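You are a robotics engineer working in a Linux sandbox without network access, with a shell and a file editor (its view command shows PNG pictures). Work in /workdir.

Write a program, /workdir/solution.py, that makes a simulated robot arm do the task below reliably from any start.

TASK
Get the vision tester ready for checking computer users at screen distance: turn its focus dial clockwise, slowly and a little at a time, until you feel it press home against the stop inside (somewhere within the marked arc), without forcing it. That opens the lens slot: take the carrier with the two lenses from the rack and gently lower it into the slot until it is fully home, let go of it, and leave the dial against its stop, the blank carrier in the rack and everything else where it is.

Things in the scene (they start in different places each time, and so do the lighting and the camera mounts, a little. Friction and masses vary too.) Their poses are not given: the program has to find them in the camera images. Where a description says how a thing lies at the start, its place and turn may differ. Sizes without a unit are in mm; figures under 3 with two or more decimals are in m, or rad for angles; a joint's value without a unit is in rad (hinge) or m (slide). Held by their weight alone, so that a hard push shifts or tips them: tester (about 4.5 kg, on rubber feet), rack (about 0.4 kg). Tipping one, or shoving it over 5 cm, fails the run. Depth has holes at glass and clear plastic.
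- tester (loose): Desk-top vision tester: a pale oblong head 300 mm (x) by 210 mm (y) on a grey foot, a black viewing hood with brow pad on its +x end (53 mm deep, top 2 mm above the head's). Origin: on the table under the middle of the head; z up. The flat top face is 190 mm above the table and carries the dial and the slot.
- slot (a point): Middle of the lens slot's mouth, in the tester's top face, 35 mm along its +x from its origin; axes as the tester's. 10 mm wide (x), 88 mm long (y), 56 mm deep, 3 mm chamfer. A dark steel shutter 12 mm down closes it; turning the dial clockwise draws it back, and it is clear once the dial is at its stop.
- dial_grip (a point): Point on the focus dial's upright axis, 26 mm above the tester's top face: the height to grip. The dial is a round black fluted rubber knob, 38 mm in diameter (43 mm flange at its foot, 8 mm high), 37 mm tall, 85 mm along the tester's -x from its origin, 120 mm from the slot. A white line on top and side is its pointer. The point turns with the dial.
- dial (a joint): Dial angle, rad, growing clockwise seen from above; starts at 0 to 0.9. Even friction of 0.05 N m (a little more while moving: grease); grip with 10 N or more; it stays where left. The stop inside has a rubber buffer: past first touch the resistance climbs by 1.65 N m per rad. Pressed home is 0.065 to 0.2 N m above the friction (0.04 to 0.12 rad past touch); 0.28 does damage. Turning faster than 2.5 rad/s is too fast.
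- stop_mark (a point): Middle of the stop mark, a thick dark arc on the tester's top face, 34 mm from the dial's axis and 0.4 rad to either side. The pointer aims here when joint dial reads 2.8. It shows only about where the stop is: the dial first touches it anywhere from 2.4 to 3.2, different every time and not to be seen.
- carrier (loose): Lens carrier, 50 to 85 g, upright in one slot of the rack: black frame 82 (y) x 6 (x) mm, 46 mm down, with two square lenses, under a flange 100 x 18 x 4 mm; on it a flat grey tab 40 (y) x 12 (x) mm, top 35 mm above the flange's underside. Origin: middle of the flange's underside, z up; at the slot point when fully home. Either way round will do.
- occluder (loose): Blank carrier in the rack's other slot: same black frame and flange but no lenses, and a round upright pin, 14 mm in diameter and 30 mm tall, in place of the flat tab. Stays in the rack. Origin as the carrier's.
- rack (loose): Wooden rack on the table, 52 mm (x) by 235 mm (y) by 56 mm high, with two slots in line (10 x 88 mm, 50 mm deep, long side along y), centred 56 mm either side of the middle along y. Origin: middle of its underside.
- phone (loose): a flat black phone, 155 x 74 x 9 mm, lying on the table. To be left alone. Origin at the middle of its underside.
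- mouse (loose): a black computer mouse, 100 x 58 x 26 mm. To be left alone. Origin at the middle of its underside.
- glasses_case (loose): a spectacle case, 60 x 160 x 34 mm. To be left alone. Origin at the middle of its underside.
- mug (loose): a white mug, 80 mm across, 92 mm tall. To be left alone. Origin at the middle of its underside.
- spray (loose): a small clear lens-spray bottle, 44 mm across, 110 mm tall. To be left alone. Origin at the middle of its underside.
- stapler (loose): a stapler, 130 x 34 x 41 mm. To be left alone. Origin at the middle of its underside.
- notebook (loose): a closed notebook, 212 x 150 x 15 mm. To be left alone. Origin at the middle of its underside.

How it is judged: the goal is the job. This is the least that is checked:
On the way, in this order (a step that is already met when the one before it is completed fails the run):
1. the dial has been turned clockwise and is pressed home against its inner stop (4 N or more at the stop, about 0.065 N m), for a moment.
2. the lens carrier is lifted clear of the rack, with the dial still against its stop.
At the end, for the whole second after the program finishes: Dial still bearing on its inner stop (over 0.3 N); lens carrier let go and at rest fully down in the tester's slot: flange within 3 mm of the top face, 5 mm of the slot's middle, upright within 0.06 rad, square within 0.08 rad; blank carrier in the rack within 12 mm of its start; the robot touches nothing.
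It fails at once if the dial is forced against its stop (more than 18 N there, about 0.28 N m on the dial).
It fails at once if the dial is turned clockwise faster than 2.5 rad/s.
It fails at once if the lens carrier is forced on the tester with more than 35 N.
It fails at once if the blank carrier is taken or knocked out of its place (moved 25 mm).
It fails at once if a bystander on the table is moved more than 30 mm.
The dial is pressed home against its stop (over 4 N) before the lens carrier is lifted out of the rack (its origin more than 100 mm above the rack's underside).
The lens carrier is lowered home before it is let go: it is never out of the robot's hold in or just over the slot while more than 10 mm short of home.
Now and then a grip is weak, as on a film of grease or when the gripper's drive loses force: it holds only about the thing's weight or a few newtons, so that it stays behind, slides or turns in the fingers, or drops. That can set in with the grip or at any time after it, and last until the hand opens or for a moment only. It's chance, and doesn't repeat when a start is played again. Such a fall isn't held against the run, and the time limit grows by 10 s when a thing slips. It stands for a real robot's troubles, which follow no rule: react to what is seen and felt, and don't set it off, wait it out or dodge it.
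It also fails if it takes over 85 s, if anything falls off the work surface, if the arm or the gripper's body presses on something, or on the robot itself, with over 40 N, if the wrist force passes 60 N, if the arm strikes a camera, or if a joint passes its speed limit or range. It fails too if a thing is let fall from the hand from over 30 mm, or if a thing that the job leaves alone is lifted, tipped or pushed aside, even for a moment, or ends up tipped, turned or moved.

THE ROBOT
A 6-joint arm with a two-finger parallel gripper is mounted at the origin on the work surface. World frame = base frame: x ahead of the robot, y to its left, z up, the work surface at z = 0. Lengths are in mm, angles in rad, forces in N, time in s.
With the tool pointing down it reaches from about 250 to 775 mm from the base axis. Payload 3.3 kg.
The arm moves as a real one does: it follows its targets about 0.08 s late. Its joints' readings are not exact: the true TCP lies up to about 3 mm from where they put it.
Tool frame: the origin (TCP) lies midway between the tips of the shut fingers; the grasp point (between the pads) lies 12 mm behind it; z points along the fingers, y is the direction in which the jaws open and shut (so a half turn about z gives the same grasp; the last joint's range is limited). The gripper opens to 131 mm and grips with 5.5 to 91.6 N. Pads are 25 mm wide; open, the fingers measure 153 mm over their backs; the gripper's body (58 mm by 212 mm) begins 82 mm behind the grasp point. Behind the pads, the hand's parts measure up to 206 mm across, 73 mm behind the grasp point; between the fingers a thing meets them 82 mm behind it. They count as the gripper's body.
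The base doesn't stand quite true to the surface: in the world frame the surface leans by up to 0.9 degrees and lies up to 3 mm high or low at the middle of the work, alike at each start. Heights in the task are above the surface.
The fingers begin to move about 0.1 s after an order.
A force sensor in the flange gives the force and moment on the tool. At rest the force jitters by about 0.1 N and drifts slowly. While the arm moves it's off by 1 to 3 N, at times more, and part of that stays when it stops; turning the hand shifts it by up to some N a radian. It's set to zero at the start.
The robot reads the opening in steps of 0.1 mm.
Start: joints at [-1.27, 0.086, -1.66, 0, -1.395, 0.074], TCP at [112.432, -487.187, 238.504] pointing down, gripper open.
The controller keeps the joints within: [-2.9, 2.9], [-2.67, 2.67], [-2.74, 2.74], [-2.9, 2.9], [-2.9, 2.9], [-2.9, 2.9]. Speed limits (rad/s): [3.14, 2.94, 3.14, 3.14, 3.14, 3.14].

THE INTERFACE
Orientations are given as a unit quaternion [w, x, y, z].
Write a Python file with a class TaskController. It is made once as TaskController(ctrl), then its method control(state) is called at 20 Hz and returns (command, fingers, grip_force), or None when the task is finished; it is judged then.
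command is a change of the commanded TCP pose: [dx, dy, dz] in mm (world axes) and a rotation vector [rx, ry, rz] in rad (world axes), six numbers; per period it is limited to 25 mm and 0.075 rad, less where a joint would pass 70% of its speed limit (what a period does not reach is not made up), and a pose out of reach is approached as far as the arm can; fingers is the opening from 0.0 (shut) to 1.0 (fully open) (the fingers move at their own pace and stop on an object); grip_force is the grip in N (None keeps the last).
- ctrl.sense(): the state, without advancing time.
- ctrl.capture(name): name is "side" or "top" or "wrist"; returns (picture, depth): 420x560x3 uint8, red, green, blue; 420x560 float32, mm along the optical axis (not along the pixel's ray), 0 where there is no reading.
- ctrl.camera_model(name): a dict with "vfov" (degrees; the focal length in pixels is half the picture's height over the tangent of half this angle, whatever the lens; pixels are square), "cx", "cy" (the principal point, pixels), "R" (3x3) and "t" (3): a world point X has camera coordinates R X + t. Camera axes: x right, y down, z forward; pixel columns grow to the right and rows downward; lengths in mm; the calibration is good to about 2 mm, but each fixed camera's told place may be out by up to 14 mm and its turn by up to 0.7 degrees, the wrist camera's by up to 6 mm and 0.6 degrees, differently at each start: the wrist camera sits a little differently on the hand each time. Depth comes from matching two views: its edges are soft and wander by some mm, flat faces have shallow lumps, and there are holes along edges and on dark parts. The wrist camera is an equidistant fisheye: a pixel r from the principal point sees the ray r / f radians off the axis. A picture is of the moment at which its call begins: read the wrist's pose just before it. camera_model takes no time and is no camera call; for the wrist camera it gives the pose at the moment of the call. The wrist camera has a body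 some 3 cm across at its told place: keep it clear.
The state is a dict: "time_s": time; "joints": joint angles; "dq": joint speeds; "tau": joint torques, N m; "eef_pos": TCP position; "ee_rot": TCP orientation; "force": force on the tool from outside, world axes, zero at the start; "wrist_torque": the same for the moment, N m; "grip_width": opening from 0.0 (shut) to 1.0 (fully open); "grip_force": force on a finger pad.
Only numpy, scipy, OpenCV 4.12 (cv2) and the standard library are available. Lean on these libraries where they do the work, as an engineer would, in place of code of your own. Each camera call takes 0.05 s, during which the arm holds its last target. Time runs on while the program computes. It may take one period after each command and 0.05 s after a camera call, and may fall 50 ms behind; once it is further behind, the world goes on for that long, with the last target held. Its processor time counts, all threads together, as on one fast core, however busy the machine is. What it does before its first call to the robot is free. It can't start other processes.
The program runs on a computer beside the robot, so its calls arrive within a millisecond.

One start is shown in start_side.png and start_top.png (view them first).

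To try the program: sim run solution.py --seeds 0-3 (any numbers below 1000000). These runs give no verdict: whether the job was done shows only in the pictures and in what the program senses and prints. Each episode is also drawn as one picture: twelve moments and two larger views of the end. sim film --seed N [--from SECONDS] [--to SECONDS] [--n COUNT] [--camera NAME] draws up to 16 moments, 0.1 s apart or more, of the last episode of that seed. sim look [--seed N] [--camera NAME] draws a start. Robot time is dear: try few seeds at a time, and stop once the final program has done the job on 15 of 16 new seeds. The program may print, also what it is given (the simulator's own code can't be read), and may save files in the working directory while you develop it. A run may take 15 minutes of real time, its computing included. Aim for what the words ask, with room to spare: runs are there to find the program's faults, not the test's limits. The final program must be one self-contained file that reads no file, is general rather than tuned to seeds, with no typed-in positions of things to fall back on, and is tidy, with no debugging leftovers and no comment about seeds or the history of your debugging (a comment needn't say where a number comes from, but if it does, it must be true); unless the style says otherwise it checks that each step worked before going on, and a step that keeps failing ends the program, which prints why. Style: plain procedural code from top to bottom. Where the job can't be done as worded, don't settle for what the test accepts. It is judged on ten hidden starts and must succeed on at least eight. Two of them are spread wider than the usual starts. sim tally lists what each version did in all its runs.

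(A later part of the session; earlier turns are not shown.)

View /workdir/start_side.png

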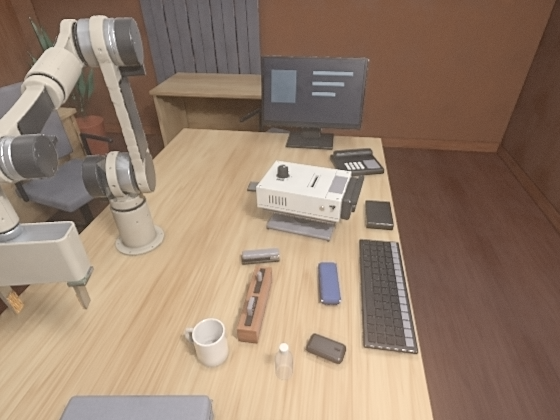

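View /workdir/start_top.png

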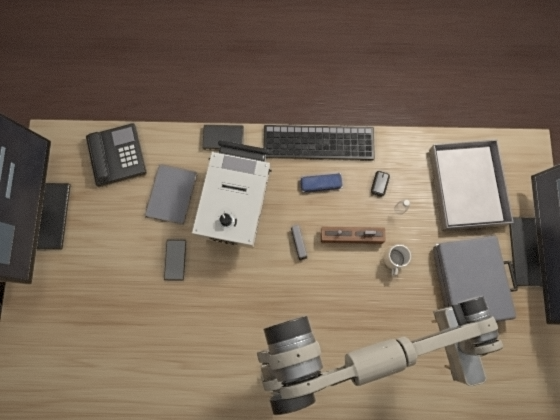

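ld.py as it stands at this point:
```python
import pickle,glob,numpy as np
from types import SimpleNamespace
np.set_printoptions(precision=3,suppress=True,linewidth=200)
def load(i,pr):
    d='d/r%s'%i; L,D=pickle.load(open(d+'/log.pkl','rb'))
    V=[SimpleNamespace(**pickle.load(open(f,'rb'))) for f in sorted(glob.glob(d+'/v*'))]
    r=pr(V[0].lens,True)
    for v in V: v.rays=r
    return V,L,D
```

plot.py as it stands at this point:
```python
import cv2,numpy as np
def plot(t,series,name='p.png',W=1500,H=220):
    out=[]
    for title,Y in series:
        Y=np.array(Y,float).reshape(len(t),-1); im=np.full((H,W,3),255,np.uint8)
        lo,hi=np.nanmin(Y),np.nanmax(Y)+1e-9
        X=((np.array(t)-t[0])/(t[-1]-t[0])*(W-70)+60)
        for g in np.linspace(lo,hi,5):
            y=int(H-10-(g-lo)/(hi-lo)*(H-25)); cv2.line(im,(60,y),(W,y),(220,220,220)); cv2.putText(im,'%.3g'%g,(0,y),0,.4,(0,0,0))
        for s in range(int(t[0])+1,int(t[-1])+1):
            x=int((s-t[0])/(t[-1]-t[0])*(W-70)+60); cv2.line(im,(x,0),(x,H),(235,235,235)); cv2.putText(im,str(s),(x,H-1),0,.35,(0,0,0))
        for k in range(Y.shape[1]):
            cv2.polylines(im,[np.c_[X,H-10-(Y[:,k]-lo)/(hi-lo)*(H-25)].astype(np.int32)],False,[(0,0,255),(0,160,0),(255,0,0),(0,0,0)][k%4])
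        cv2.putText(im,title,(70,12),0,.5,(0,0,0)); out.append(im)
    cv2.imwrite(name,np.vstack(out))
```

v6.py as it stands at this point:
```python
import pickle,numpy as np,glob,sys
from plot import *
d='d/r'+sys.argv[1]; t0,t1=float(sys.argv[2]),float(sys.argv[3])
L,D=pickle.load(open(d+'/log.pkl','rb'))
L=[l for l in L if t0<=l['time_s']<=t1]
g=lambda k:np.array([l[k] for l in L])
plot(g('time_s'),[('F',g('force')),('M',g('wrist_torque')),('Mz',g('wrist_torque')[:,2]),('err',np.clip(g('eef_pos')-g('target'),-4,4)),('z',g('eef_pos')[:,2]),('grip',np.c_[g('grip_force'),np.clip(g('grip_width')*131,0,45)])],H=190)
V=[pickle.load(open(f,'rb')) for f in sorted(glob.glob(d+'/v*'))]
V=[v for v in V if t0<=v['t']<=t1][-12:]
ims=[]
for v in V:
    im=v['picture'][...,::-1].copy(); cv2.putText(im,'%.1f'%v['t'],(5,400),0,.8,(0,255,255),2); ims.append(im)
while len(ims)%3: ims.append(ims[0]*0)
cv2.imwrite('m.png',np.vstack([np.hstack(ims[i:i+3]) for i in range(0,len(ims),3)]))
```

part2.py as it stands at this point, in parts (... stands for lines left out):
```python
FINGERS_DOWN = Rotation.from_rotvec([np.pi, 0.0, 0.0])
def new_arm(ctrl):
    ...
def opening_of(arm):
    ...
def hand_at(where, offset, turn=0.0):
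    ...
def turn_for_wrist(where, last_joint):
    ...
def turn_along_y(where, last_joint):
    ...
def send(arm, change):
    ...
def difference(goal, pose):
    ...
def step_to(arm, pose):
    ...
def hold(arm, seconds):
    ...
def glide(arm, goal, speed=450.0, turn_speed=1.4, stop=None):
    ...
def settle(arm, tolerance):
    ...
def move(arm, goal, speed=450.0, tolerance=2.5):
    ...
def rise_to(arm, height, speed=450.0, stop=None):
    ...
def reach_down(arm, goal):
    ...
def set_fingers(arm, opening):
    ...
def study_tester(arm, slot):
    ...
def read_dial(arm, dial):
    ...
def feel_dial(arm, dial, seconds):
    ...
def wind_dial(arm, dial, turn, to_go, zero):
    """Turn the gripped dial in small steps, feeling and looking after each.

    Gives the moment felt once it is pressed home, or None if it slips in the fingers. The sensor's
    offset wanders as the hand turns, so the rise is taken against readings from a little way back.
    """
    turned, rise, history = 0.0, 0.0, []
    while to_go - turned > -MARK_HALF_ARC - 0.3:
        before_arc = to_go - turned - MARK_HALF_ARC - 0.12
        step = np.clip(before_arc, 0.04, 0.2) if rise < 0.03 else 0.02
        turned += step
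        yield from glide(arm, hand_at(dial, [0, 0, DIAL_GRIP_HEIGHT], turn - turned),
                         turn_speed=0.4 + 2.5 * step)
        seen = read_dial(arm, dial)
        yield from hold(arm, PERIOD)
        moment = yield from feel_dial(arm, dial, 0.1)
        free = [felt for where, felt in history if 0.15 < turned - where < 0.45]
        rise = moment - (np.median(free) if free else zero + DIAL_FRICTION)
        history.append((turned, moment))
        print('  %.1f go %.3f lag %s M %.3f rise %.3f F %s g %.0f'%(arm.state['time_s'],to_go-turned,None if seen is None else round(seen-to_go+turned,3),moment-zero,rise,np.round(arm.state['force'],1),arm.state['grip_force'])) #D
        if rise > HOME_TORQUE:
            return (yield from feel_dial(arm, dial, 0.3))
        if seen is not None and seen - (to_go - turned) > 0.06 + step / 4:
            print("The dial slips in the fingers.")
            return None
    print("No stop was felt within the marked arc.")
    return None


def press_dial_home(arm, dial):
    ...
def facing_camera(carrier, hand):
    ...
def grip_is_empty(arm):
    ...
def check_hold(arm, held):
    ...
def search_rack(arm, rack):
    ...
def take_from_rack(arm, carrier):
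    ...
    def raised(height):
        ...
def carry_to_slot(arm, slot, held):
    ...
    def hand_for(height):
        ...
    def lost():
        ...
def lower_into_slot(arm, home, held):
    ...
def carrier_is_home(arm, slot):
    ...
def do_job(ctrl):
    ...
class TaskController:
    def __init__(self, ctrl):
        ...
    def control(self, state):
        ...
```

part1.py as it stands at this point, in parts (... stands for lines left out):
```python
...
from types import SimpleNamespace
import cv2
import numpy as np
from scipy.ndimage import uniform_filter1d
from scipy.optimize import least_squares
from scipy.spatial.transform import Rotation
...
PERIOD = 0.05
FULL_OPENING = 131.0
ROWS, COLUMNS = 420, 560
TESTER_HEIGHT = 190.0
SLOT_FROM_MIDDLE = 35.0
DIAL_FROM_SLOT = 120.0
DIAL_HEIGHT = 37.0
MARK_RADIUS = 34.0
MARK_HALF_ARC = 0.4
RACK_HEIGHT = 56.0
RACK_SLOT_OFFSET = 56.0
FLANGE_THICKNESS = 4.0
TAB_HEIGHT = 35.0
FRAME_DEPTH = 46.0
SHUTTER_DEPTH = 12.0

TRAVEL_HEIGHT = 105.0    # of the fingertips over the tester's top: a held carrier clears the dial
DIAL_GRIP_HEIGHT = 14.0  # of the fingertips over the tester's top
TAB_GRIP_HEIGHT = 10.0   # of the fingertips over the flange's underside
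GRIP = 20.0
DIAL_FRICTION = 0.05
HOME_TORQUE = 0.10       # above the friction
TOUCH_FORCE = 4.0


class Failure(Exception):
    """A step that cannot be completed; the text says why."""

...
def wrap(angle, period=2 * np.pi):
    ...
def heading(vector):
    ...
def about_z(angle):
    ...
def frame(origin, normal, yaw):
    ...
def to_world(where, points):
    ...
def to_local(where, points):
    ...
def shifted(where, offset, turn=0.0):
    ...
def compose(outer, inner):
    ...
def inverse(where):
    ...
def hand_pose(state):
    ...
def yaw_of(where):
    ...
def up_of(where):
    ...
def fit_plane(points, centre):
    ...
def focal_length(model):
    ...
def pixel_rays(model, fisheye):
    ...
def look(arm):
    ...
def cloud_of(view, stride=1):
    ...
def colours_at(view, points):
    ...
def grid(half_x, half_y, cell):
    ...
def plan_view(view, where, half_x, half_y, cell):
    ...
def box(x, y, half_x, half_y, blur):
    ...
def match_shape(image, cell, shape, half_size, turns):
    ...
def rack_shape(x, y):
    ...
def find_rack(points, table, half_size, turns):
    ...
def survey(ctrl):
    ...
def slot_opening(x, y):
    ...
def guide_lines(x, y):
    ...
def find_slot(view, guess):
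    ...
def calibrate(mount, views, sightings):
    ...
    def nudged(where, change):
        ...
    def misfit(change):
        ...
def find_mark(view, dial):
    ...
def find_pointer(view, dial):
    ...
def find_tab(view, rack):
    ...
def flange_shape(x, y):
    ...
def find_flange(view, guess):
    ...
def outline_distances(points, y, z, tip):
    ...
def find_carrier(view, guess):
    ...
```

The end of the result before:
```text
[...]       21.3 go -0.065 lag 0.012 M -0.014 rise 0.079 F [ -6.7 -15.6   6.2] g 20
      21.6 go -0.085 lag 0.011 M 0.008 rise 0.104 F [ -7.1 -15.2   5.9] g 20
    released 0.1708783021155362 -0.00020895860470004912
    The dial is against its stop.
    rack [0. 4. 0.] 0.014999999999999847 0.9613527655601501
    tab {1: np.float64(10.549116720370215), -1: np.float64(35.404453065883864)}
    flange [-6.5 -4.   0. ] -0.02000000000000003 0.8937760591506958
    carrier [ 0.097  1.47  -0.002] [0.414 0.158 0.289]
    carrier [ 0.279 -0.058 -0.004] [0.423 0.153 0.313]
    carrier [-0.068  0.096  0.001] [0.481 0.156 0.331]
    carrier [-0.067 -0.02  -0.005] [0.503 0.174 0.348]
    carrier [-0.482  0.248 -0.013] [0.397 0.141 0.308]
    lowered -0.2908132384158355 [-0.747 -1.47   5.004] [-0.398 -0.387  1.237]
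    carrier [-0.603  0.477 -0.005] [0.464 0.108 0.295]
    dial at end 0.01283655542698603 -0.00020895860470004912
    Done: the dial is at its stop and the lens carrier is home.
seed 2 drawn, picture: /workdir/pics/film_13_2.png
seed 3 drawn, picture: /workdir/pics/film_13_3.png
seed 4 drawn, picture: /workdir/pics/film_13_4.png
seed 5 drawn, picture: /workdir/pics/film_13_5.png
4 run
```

```bash
cd /workdir; cat > v8.py <<'E'
from part1 import *
from ld import *
from plot import *
import sys,io,contextlib
ims=[]
for i in sys.argv[1:]:
    V,L,D=load(i,pixel_rays); dial=D['dial']; dial=frame(dial.pos,up_of(dial),0)
    k=[j for j,l in enumerate(L) if l['grip_force']>5 and l['grip_width']*131>30]
    M=L[k[0]-25:k[-1]+8]; g=lambda k:np.array([l[k] for l in M])
    w=g('wrist_torque')-g('wrist_torque')[15:20].mean(0)
    p=to_local(dial,g('eef_pos'))-[0,0,14]
    plot(g('time_s'),[('Fest',np.c_[-w[:,1]/.2,w[:,0]/.2,g('force')[:,2]]),('pos',np.clip(p,-2,2)),('Mz',w@up_of(dial))],W=900,H=200,name='t.png'); ims.append(cv2.imread('t.png'))
    for v in V[3:40:4]:
        try:
            with contextlib.redirect_stdout(io.StringIO()): s=find_slot(v,D['slot'])
            print(round(v.t,1),to_local(dial,to_world(s,[-120,0,0])),to_local(dial,v.hand.pos),round(yaw_of(v.hand),2))
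        except Failure as e: pass
    print()
while len(ims)%2: ims.append(ims[0]*0)
cv2.imwrite('m.png',np.vstack([np.hstack(ims[i:i+2]) for i in range(0,len(ims),2)]))
E
python3 v8.py 5925 151 922 6433
```

View /workdir/m.png

```text
7.0 [-0.15   0.235 -0.244] [-23.003 -81.962 106.033] 1.35
11.2 [-0.358 -0.701 -0.198] [ 0.016 -0.379 14.278] 0.85
13.4 [-0.032 -1.08  -0.19 ] [ 0.381 -1.154 14.305] 0.05
15.2 [ 0.045 -1.199 -0.128] [ 0.386 -1.529 14.275] -0.37
16.6 [ 0.338 -1.264 -0.165] [ 0.358 -1.646 14.249] -0.53
17.9 [ 0.338 -1.264 -0.162] [ 0.271 -1.748 14.232] -0.69
19.4 [ 0.295 -1.459 -0.196] [ 0.152 -1.842 14.247] -0.85
20.8 [ 0.295 -1.459 -0.197] [-0.013 -1.913 14.24 ] -1.01
22.1 [ 0.274 -1.556 -0.198] [-0.118 -1.979 14.228] -1.13

7.3 [-0.102  0.094 -0.042] [  2.283 -81.644 105.16 ] 1.6
11.4 [-0.481 -0.48  -0.496] [-0.019 -0.475 14.177] 1.14
13.6 [ 0.022 -0.565 -0.461] [ 0.182 -0.738 14.193] 0.34
15.8 [ 0.04  -1.205 -0.475] [ 0.195 -1.019 14.224] -0.46
17.2 [ 0.042 -1.305 -0.477] [ 0.165 -1.06  14.207] -0.63
18.6 [ 0.042 -1.305 -0.471] [ 0.14  -1.092 14.211] -0.79
20.0 [ 0.043 -1.305 -0.462] [ 0.109 -1.125 14.197] -0.95
21.3 [ 0.043 -1.305 -0.496] [ 0.08  -1.106 14.191] -1.06

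6.9 [ 0.079 -0.097 -0.174] [-16.511 -79.968 105.944] 1.36
11.1 [-0.207 -0.929 -0.39 ] [ 0.096 -0.274 14.177] 0.87
13.3 [ 0.008 -0.926 -0.439] [ 0.251 -0.621 14.188] 0.07
15.0 [ 0.008 -0.926 -0.372] [ 0.258 -0.804 14.206] -0.34
16.4 [-0.18  -0.761 -0.373] [ 0.252 -0.877 14.208] -0.5
17.8 [-0.181 -0.761 -0.432] [ 0.246 -0.914 14.201] -0.66
19.2 [-0.013 -0.937 -0.356] [ 0.237 -0.957 14.219] -0.81

7.0 [ 0.113  0.084 -0.242] [ -6.264 -81.708 105.948] 1.45
11.2 [-0.655 -1.231  0.012] [ 0.214 -0.252 14.276] 0.95
13.4 [ 0.065 -1.117  0.047] [ 0.817 -1.224 14.319] 0.15
15.6 [ 0.4   -0.855  0.021] [ 0.617 -2.294 14.229] -0.65
17.0 [ 0.429 -0.617  0.013] [ 0.424 -2.449 14.222] -0.82
18.4 [ 0.418 -0.716  0.   ] [ 0.247 -2.637 14.227] -0.98
19.8 [ 0.686 -0.991  0.004] [ 0.034 -2.763 14.214] -1.14
21.1 [ 0.65  -1.289  0.008] [-0.149 -2.844 14.204] -1.26
```

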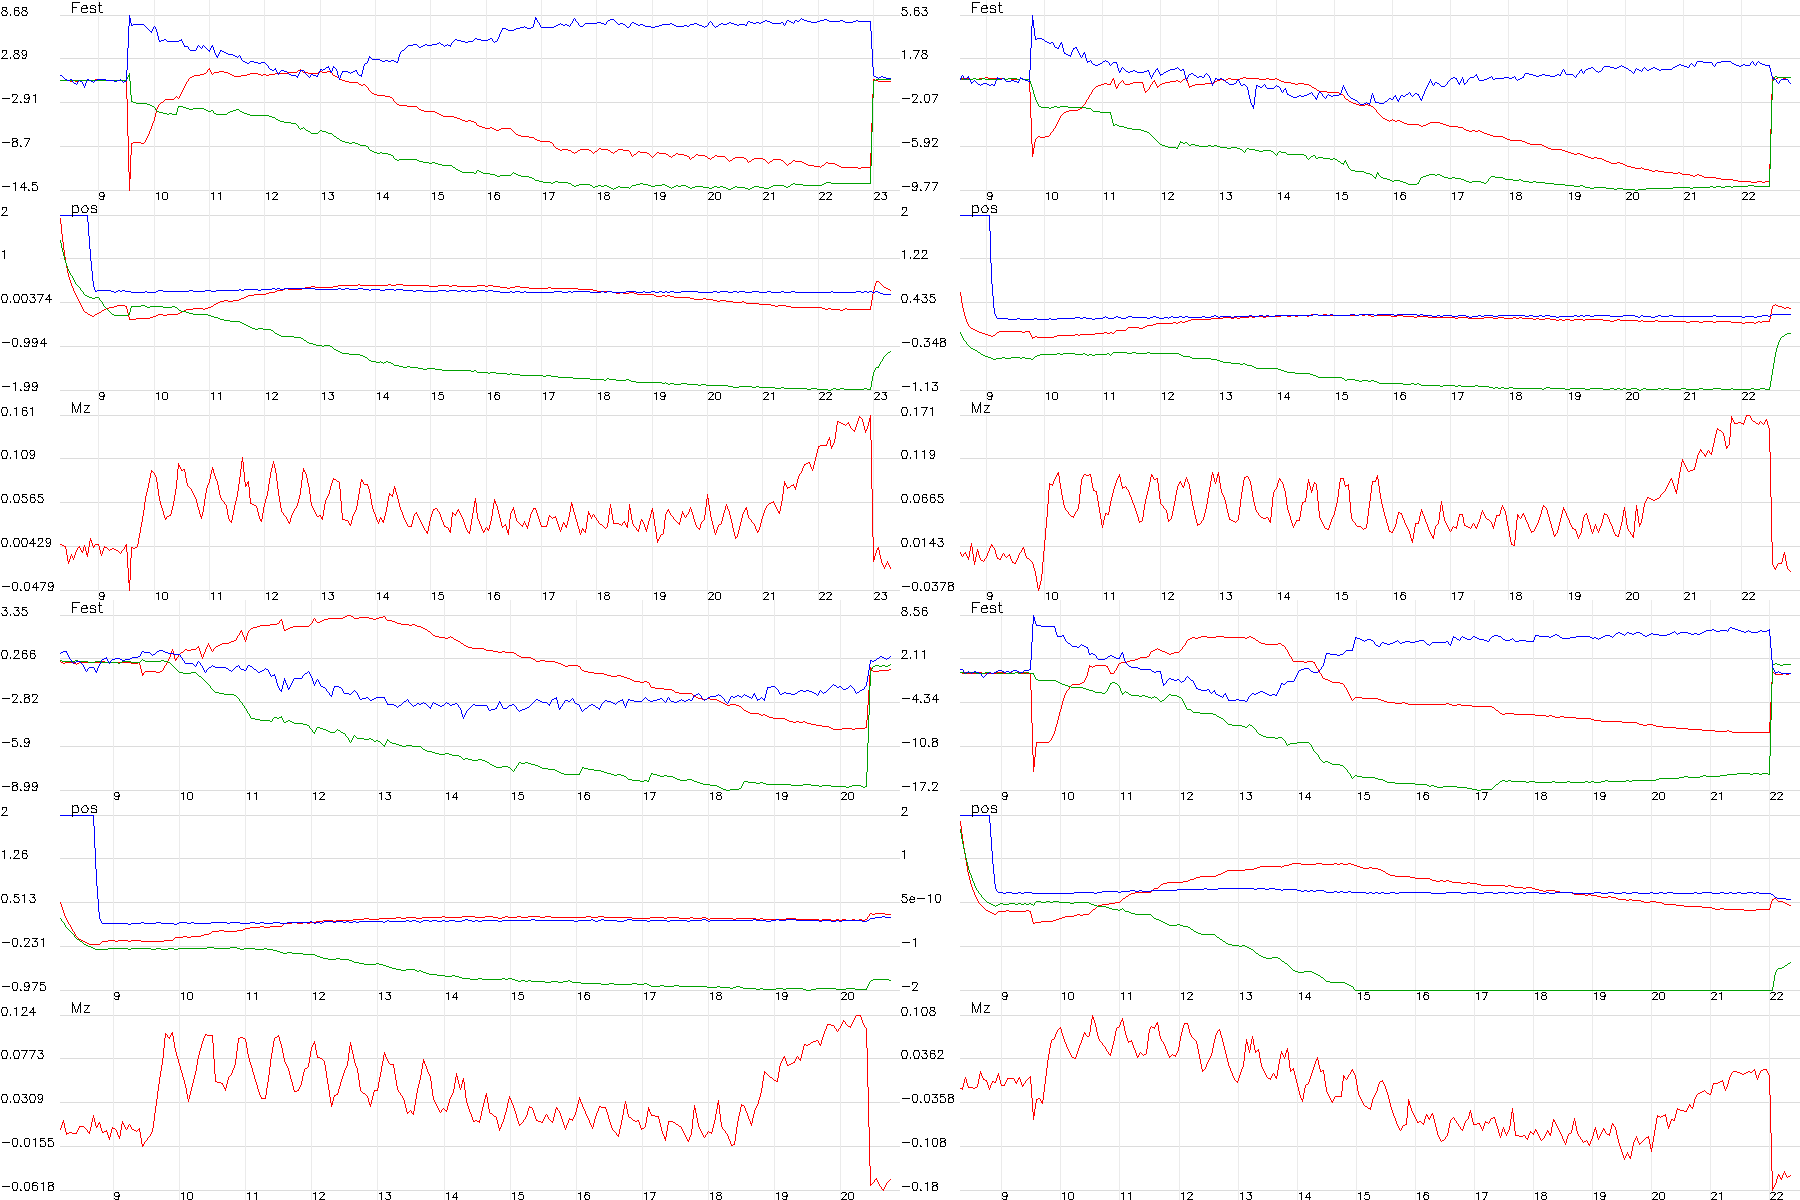

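```bash
cd /workdir; cat > v9.py <<'E'
from part1 import *
from ld import *
import sys
def find_knob(view,dial):
    local = to_local(dial, cloud_of(view))
    top = local[(np.hypot(local[:, 0], local[:, 1]) < 24) & (np.abs(local[:, 2] - DIAL_HEIGHT) < 2), :2]
    angles=np.linspace(0,np.pi,24,endpoint=False); d=np.c_[np.cos(angles),np.sin(angles)]
    mid=np.percentile(top@d.T,[3,97],axis=0).mean(axis=0)
    return len(top),top.mean(0),np.linalg.lstsq(d,mid,rcond=None)[0]
for i in sys.argv[1:]:
    V,L,D=load(i,pixel_rays); dial=D['dial']; dial=frame(dial.pos,up_of(dial),0)
    for v in V[3:5]+V[5:40:6]+V[-9:-7]:
        try: print(round(v.t,1),find_knob(v,dial),to_local(dial,v.hand.pos),round(yaw_of(v.hand),2))
        except Exception: pass
    print()
E
python3 v9.py 5925 151 922 6433 2>/dev/null
```

```text
7.0 (1486, array([-0.426, -0.11 ]), array([-0.381,  0.039])) [-23.003 -81.962 106.033] 1.35
9.7 (2651, array([-0.599,  1.326]), array([-0.457,  0.764])) [-0.365 -0.085 14.243] 1.42
10.1 (2549, array([-0.351,  1.676]), array([-0.365,  1.017])) [-0.271 -0.092 14.267] 1.25
13.4 (2526, array([ 1.961, -0.68 ]), array([ 1.32 , -0.826])) [ 0.381 -1.154 14.305] 0.05
15.8 (2533, array([ 1.636, -1.938]), array([ 1.161, -1.973])) [ 0.381 -1.588 14.27 ] -0.45
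17.9 (2605, array([ 1.275, -2.363]), array([ 1.213, -2.002])) [ 0.271 -1.748 14.232] -0.69
20.1 (2658, array([ 0.944, -2.881]), array([ 0.7  , -2.678])) [ 0.067 -1.89  14.234] -0.93
22.1 (2614, array([ 0.243, -2.84 ]), array([ 0.381, -2.703])) [-0.118 -1.979 14.228] -1.13
23.6 (2783, array([ 0.445, -3.211]), array([ 0.22 , -2.924])) [-0.015 -0.4   14.156] -1.16

7.3 (1497, array([-0.439,  0.304]), array([-0.386,  0.318])) [  2.283 -81.644 105.16 ] 1.6
9.9 (2547, array([-0.55,  1.21]), array([-0.734,  1.011])) [-0.199 -0.494 14.132] 1.71
10.3 (2556, array([-0.342,  1.452]), array([-0.173,  1.061])) [-0.159 -0.485 14.141] 1.54
13.6 (2480, array([ 1.573, -0.056]), array([ 1.406, -0.057])) [ 0.182 -0.738 14.193] 0.34
16.5 (2688, array([ 2.051, -1.914]), array([ 1.732, -1.793])) [ 0.185 -1.05  14.211] -0.55
18.6 (2506, array([ 1.456, -2.072]), array([ 1.265, -2.122])) [ 0.14  -1.092 14.211] -0.79
20.7 (2400, array([ 0.594, -2.399]), array([ 0.85 , -2.253])) [ 0.089 -1.112 14.181] -1.02
23.1 (2440, array([ 0.935, -2.392]), array([ 0.785, -2.338])) [ 0.249  0.164 14.172] -1.11

6.9 (1607, array([-0.188, -0.023]), array([-0.099,  0.006])) [-16.511 -79.968 105.944] 1.36
9.6 (2691, array([0.147, 0.721]), array([0.179, 0.587])) [-0.151 -0.279 14.154] 1.45
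10.0 (2801, array([0.424, 0.609]), array([0.119, 0.565])) [-0.082 -0.266 14.165] 1.27
13.3 (2858, array([ 1.788, -0.76 ]), array([ 1.344, -0.575])) [ 0.251 -0.621 14.188] 0.07
15.7 (2720, array([ 1.922, -1.043]), array([ 1.469, -1.168])) [ 0.264 -0.84  14.203] -0.42
17.8 (2709, array([ 1.083, -1.937]), array([ 0.821, -1.735])) [ 0.246 -0.914 14.201] -0.66
19.8 (2546, array([ 0.937, -2.322]), array([ 0.623, -1.835])) [ 0.224 -0.956 14.21 ] -0.85
32.3 (1300, array([ 1.771, -1.854]), array([ 1.363, -1.481])) [115.86  -28.078  63.833] -1.79
21.0 (2535, array([ 1.453, -1.639]), array([ 1.124, -1.803])) [ 0.326 -0.804 14.261] -0.86

7.0 (1451, array([-1.218, -0.43 ]), array([-1.183, -0.503])) [ -6.264 -81.708 105.948] 1.45
9.7 (2672, array([-1.475,  0.83 ]), array([-0.742,  0.337])) [-0.441  0.01  14.201] 1.53
10.1 (2806, array([-0.125,  0.477]), array([-0.292,  0.231])) [-0.328  0.005 14.199] 1.35
13.4 (2843, array([ 1.617, -0.919]), array([ 1.139, -0.9  ])) [ 0.817 -1.224 14.319] 0.15
16.3 (3010, array([ 1.111, -2.505]), array([ 0.71, -2.38])) [ 0.508 -2.377 14.217] -0.74
18.4 (3036, array([ 0.847, -3.03 ]), array([ 0.569, -2.738])) [ 0.247 -2.637 14.227] -0.98
20.5 (3034, array([ 0.405, -3.39 ]), array([ 0.163, -3.021])) [-0.069 -2.808 14.212] -1.22
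22.6 (3030, array([ 0.463, -3.348]), array([ 0.249, -2.913])) [-0.131 -1.266 14.046] -1.29
```

```bash
cd /workdir; python3 - <<'E'
s=open('part2.py').read()
s=s.replace('''        yield from glide(arm, hand_at(dial, [0, 0, DIAL_GRIP_HEIGHT], turn - turned),
                         turn_speed=0.4 + 2.5 * step)
''','''        # Let the target go where the knob pulls the hand, so that no side load builds up.
        x, y, _ = to_local(dial, arm.state["eef_pos"])
        yield from glide(arm, hand_at(dial, [x, y, DIAL_GRIP_HEIGHT], turn - turned),
                         turn_speed=0.4 + 2.5 * step)
''')
open('part2.py','w').write(s)
E
cat > show.sh <<'E'
grep -v -E '^    (slot|rack|tab|flange|calib|mark)|drawn' o.txt | awk -v K=${1:-2} '/ go /{b[n++]=$0;next}{if(n){for(i=(n>K?n-K:0);i<n;i++)print b[i];n=0};print}'
E
cat part1.py part2.py wrap.py > dev.py; sim run dev.py --seeds 5-10 > o.txt; bash show.sh | grep -v '    carrier'
```

```text
seed 5: ran (41.59 s, 0.49 s of it while the program computed)
  peaks (forces smoothed over 0.04 s; joint_speed as a share of its limit): {'wrist_N': 12.09, 'joint_speed': 0.44}
  printed:
    ID 6433
      21.4 go -0.065 lag 0.015 M 0.005 rise 0.098 F [-3.1  3.1 -3.5] g 20
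      21.7 go -0.085 lag 0.013 M 0.021 rise 0.117 F [-1.4  4.2 -5.6] g 20
    released 0.16863854977492643 0.0014573606438448294
    The dial is against its stop.
    lowered -2.5408132384158355 [ 0.01  -0.528  2.012] [-0.048 -0.236  0.853]
    dial at end 0.00696505419861837 0.0014573606438448294
    Done: the dial is at its stop and the lens carrier is home.
seed 6: ran (42.24 s, 0.54 s of it while the program computed)
  peaks (forces smoothed over 0.04 s; joint_speed as a share of its limit): {'wrist_N': 12.03, 'joint_speed': 0.48}
  printed:
    ID 168
      22.5 go -0.200 lag 0.012 M 0.278 rise 0.098 F [-5.3  5.5 -5.1] g 20
      22.8 go -0.220 lag 0.013 M 0.293 rise 0.111 F [-5.5  5.3 -5.3] g 20
    released 0.1345356965348084 -0.1800562721261869
    The dial is against its stop.
    lowered -0.2908132384158355 [-0.891 -1.18   4.51 ] [-0.168 -0.841  0.513]
    dial at end -0.18762481060013014 -0.1800562721261869
    Done: the dial is at its stop and the lens carrier is home.
seed 7: ran (43.63 s, 0.53 s of it while the program computed)
  peaks (forces smoothed over 0.04 s; joint_speed as a share of its limit): {'wrist_N': 7.3, 'joint_speed': 0.45}
  printed:
    ID 314
      23.8 go -0.360 lag 0.019 M 0.097 rise 0.086 F [-5.3  3.5  0.9] g 20
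      24.1 go -0.380 lag 0.02 M 0.123 rise 0.112 F [-6.   3.6  1. ] g 20
    released 0.15566645336512602 -0.3185180671817416
    The dial is against its stop.
    lowered -0.04081323841583551 [-0.81  -1.147  5.517] [-0.532  0.334  0.87 ]
    dial at end -0.3233495831169819 -0.3185180671817416
    Done: the dial is at its stop and the lens carrier is home.
seed 8: ran (37.83 s, 0.47 s of it while the program computed)
  peaks (forces smoothed over 0.04 s; joint_speed as a share of its limit): {'wrist_N': 13.27, 'joint_speed': 0.48}
  printed:
    ID 3799
      18.9 go 0.080 lag 0.009 M 0.082 rise 0.097 F [ -0.1 -10.6   3.1] g 20
      19.2 go 0.060 lag 0.01 M 0.106 rise 0.122 F [ -0.8 -10.4   3.2] g 20
    released 0.17318339574097322 0.14713584307121397
    The dial is against its stop.
    lowered -0.7908132384158355 [-0.732  0.069  5.   ] [-0.334  0.186  0.418]
    dial at end 0.14495610831957406 0.14713584307121397
    Done: the dial is at its stop and the lens carrier is home.
seed 9: ran (42.75 s, 0.3 s of it while the program computed)
  peaks (forces smoothed over 0.04 s; joint_speed as a share of its limit): {'wrist_N': 8.25, 'joint_speed': 0.49}
  printed:
    ID 5327
      23.0 go -0.400 lag 0.017 M 0.216 rise 0.098 F [-2.1 -6.3  1.9] g 20
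      23.3 go -0.420 lag 0.018 M 0.226 rise 0.110 F [-2.2 -6.7  1.7] g 20
    released 0.1570938317459225 -0.3535611925709494
    The dial is against its stop.
    lowered -1.0408132384158355 [-0.646 -0.787  4.66 ] [-0.114  0.067 -0.12 ]
    dial at end -0.34515276064764344 -0.3535611925709494
    Done: the dial is at its stop and the lens carrier is home.
seed 10: ran (55.36 s, 0.61 s of it while the program computed)
  peaks (forces smoothed over 0.04 s; joint_speed as a share of its limit): {'wrist_N': 8.21, 'joint_speed': 0.49}
  printed:
    ID 1032
      23.2 go -0.440 lag 0.015 M 0.170 rise 0.094 F [-0.4 -8.1 -1.6] g 20
      23.5 go -0.460 lag 0.018 M 0.192 rise 0.116 F [-1.  -8.2 -1.1] g 20
    released 0.1779426946679421 -0.38295201695259395
    The dial is against its stop.
    The carrier slips in the fingers.
    The carrier slips in the fingers.
    lowered -2.5408132384158355 [ 0.367 -0.232  2.224] [0.044 0.529 0.052]
    dial at end -0.38171856564238293 -0.38295201695259395
    Done: the dial is at its stop and the lens carrier is home.
6 run
```

```bash
cd /workdir; cp o.txt o_5_10.txt; cat > v10.py <<'E'
import re,sys,numpy as np
H=[]
for l in open(sys.argv[1]):
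    m=re.match(r'\s+[\d.]+ go (\S+) lag \S+ M (\S+)',l)
    if m: H.append((-float(m[1]),float(m[2])))
    if 'released' in l:
        h=np.array(H);H=[];a=h[-1,0]-h[:,0];o=[]
        o.append(h[-1,1]-np.median(h[(a>.15)&(a<.45),1]))
        for lo,hi in ((.15,.3),):o.append(h[-1,1]-np.median(h[(a>lo)&(a<hi),1]))
        for lo,hi in ((.15,.7),(.15,1.1),(.15,1.6)):
            k=(a>lo)&(a<hi);o.append(h[-1,1]-np.polyfit(a[k],h[k,1],1)[1])
        print(l.split()[1][:5],np.round(np.array(o)-(float(l.split()[1])-.05),3),np.round(h[-22:,1]*1000).astype(int))
E
python3 v10.py o.txt; sed -n '/^seed 10/,$p' o.txt | grep -v ' go '; python3 v6.py 1032 26 56
```

View /workdir/p.png

```text
0.168 [-0.002 -0.001  0.021  0.03   0.025] [  -1  -24  -19  -42  -72  -70 -100  -67  -81  -87  -96  -85  -92  -96
  -97 -117 -102  -63  -30  -12    5   21]
0.134 [ 0.026  0.017 -0.004 -0.004 -0.003] [141 154 148 167 164 160 167 171 175 179 180 194 185 189 200 193 209 212
 237 244 278 293]
0.155 [0.006 0.008 0.01  0.014 0.012] [ 21  18  21  18  11  10   8  25  22  11  22  12   3  11   9   8   7  18
  62  71  97 123]
0.173 [-0.002 -0.002 -0.005  0.006  0.009] [ 39  32  22  15   4   4  -6 -35  -2 -15 -16 -17  -9 -12 -15 -23 -12   8
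  42  57  82 106]
0.157 [ 0.002  0.005 -0.001 -0.004 -0.008] [115 113 107 117 111 112 117 119 118 105 122 124 117 114 123 114 122 140
 180 198 216 226]
0.177 [-0.012 -0.012 -0.002 -0.005 -0.008] [ 92  91  97  88  88  96  85  77  71  71  79  76  80  73  76  76  84 103
 145 150 170 192]
seed 10: ran (55.36 s, 0.61 s of it while the program computed)
  peaks (forces smoothed over 0.04 s; joint_speed as a share of its limit): {'wrist_N': 8.21, 'joint_speed': 0.49}
  printed:
    ID 1032
    rack [ 136. -348.    0.] 0.029203673205104863 0.8577795624732971
    slot [ 1. -1.  0.] 0.0 0.9099324941635132
    slot [0.6 0.6 0. ] 6.938893903907228e-18 0.8553426861763
    slot [-0.3 -0.3  0. ] 0.0 0.8852652907371521
    slot [-7.  0.  0.] 0.0 0.8886582255363464
    slot [ 0.  -0.6  0. ] 6.938893903907228e-18 0.8954784274101257
    slot [-0.3  0.   0. ] 0.0 0.9412979483604431
    slot [-2. -6.  0.] 0.0 0.8316901922225952
    slot [ 2.4 -1.8  0. ] 6.938893903907228e-18 0.9425063729286194
    slot [ 0.3 -0.3  0. ] 0.0 0.9551785588264465
    calib [ 3.873  1.761 -0.044 -0.006  0.001 -0.    -2.033 -5.1   -0.231 -0.003  0.006  0.   ] [ 1.   0.4 -0.  -0.9  0.2 -0.   0.3 -0.3  0.6 -0.2 -0.1  0.  -0.6  0.1 -0.8  0.2 -0.  -0.   0.3  0.2  0.2  0.1  0.1 -0. ]
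    mark 0.21153969 -1.53588974175501
    released 0.1779426946679421 -0.38295201695259395
    The dial is against its stop.
    rack [  4. -12.   0.] -1.3877787807814457e-16 0.9049007296562195
    tab {1: np.float64(36.14645259620134), -1: np.float64(10.757098632791113)}
    flange [-4.5 -3.   0. ] 0.009999999999999953 0.8744840621948242
    carrier [ 1.195 -0.161 -0.004] [0.429 0.154 0.301]
    carrier [0.16  0.028 0.   ] [0.405 0.139 0.278]
    The carrier slips in the fingers.
    rack [0. 0. 0.] 0.014999999999999847 0.9113606810569763
    tab {1: np.float64(36.46274104519737), -1: np.float64(10.512126810941133)}
    flange [-4.5 -3.   0. ] 0.009999999999999953 0.8673111200332642
    carrier [ 0.986 -0.085 -0.003] [0.426 0.142 0.29 ]
    carrier [ 0.657 -1.3    0.035] [0.417 0.154 0.288]
    The carrier slips in the fingers.
    rack [0. 0. 0.] -1.3877787807814457e-16 0.9245596528053284
    tab {1: np.float64(36.90572271956133), -1: np.float64(9.583701558947816)}
    flange [-5.5 -3.5  0. ] 0.01999999999999995 0.8733164668083191
    carrier [ 1.416 -0.06  -0.   ] [0.426 0.148 0.303]
    carrier [-0.151 -0.008  0.   ] [0.427 0.159 0.28 ]
    carrier [ 0.031 -0.028 -0.004] [0.491 0.176 0.352]
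    carrier [-0.22   0.05   0.001] [0.494 0.188 0.344]
    carrier [-0.163  2.449 -0.004] [0.421 0.164 0.302]
    lowered -2.5408132384158355 [ 0.367 -0.232  2.224] [0.044 0.529 0.052]
    carrier [ 0.629 -0.024  0.006] [0.427 0.123 0.31 ]
    dial at end -0.38171856564238293 -0.38295201695259395
    Done: the dial is at its stop and the lens carrier is home.
seed 5 drawn, picture: /workdir/pics/film_19_5.png
seed 6 drawn, picture: /workdir/pics/film_19_6.png
seed 7 drawn, picture: /workdir/pics/film_19_7.png
seed 8 drawn, picture: /workdir/pics/film_19_8.png
seed 9 drawn, picture: /workdir/pics/film_19_9.png
seed 10 drawn, picture: /workdir/pics/film_19_10.png
6 run
```

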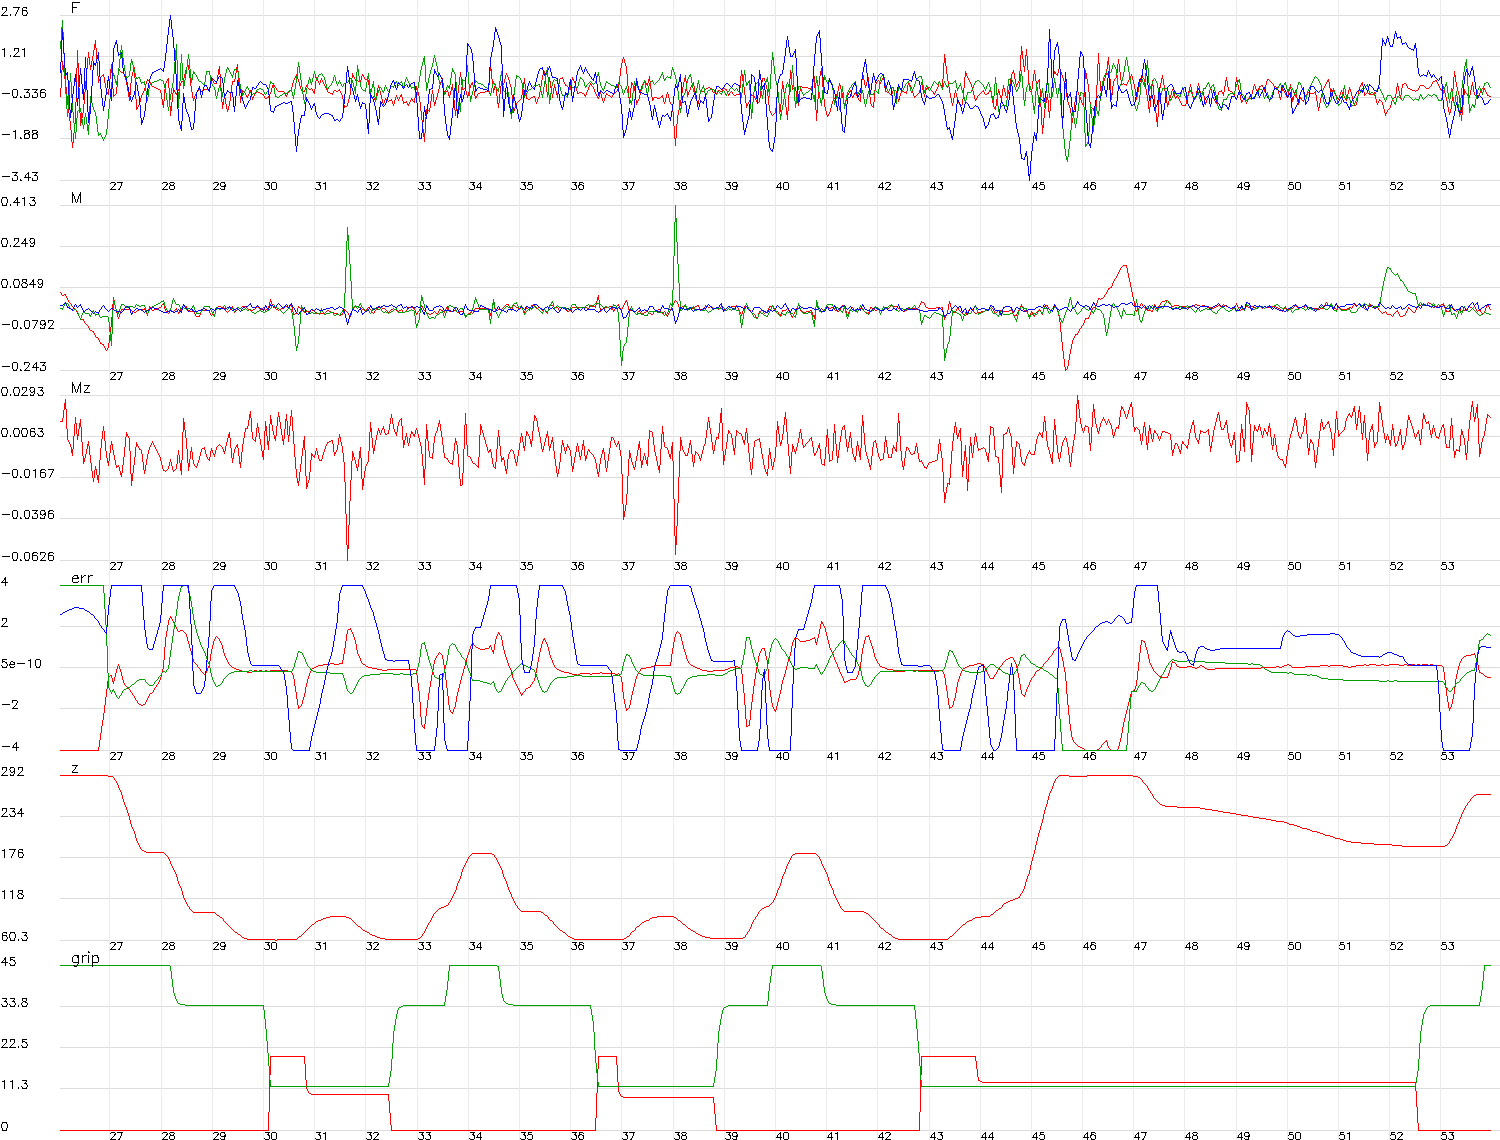

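```bash
cd /workdir; python3 - <<'E'
s=open('part2.py').read()
s=s.replace("0.15 < turned - where < 0.45","0.15 < turned - where < 0.38")
open('part2.py','w').write(s)
s=open('part1.py').read()
s=s.replace("HOME_TORQUE = 0.10  ","HOME_TORQUE = 0.11  ")
open('part1.py','w').write(s)
from part1 import *
from ld import *
V,L,D=load(6433,pixel_rays); p=0
for l in L:
    if abs(l['grip_force']-p)>1: print(round(l['time_s'],2),round(l['grip_force'],1),l['eef_pos'])
    p=l['grip_force']
E
cat > drop0.py <<'E'

def do_job(ctrl):
    arm = new_arm(ctrl); start=arm.target
    top0=(ctrl.camera_model('top'),)+ctrl.capture('top')
    slot, rack = survey(ctrl)
    yield from rise_to(arm, slot.pos[2] + TRAVEL_HEIGHT)
    slot, dial = yield from study_tester(arm, slot)
    rack, carrier = yield from search_rack(arm, rack)
    held = yield from take_from_rack(arm, carrier)
    if not held:
        rack, carrier = yield from search_rack(arm, rack)
        held = yield from take_from_rack(arm, carrier)
    frac=[.3,.55,.9][int(abs(top0[0]['t'][0])*100)%3]; print('frac',frac)
    g=carry_to_slot(arm,slot,held); c=next(g); p0=arm.target.pos[:2]
    try:
        while True:
            st=yield c
            if np.linalg.norm(arm.target.pos[:2]-p0)>frac*np.linalg.norm(slot.pos[:2]-p0): arm.opening=30; arm.state=st; break
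            c=g.send(st)
    except StopIteration: pass
    yield from hold(arm,1.0)
    print(arm.state['time_s'],arm.state['eef_pos'])
    yield from set_fingers(arm,131)
    look(arm)
    for d in ([0,60,0],[0,120,-60]):
        yield from move(arm,SimpleNamespace(pos=arm.target.pos+np.array(d)*[1,1,0],rot=arm.target.rot)); look(arm)
    yield from glide(arm,SimpleNamespace(pos=start.pos+[0,0,60],rot=start.rot)); yield from move(arm,start)
    DEBUG.update(top0=top0,top1=(ctrl.camera_model('top'),)+ctrl.capture('top'),slot=slot,rack=rack)
E
cat part1.py part2.py drop0.py wrap.py > dev.py; sim run dev.py --seeds 0-3 > o.txt;  bash show.sh | grep -v '    carrier'; grep drawn o.txt
```

```text
9.62 22.7 [439.627 237.333 198.725]
9.67 20.0 [439.67  237.388 198.724]
22.12 0.0 [440.373 232.982 199.084]
28.59 20.0 [ 492.475 -257.584   58.36 ]
28.84 18.8 [ 492.498 -257.573   58.362]
38.79 0.0 [559.189 223.254 190.787]
seed 0: ran (25.65 s, 0.45 s of it while the program computed)
  peaks (forces smoothed over 0.04 s; joint_speed as a share of its limit): {'wrist_N': 6.06, 'joint_speed': 0.44}
  printed:
    ID 3286
    frac 0.55
    18.3 [525.449 -48.343 296.96 ]
seed 1: ran (26.77 s, 0.42 s of it while the program computed)
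  peaks (forces smoothed over 0.04 s; joint_speed as a share of its limit): {'wrist_N': 6.12, 'joint_speed': 0.49}
  printed:
    ID 6937
    frac 0.55
    19.2167 [607.558 -40.578 293.867]
seed 2: ran (25.27 s, 0.47 s of it while the program computed)
  peaks (forces smoothed over 0.04 s; joint_speed as a share of its limit): {'wrist_N': 5.53, 'joint_speed': 0.45}
  printed:
    ID 5925
    frac 0.3
    18.225 [ 579.686 -216.719  290.143]
seed 3: ran (26.06 s, 0.46 s of it while the program computed)
  peaks (forces smoothed over 0.04 s; joint_speed as a share of its limit): {'wrist_N': 4.84, 'joint_speed': 0.48}
  printed:
    ID 151
    frac 0.55
    18.5583 [540.548  -9.048 295.043]
4 run
seed 0 drawn, picture: /workdir/pics/film_23_0.png
seed 1 drawn, picture: /workdir/pics/film_23_1.png
seed 2 drawn, picture: /workdir/pics/film_23_2.png
seed 3 drawn, picture: /workdir/pics/film_23_3.png
```

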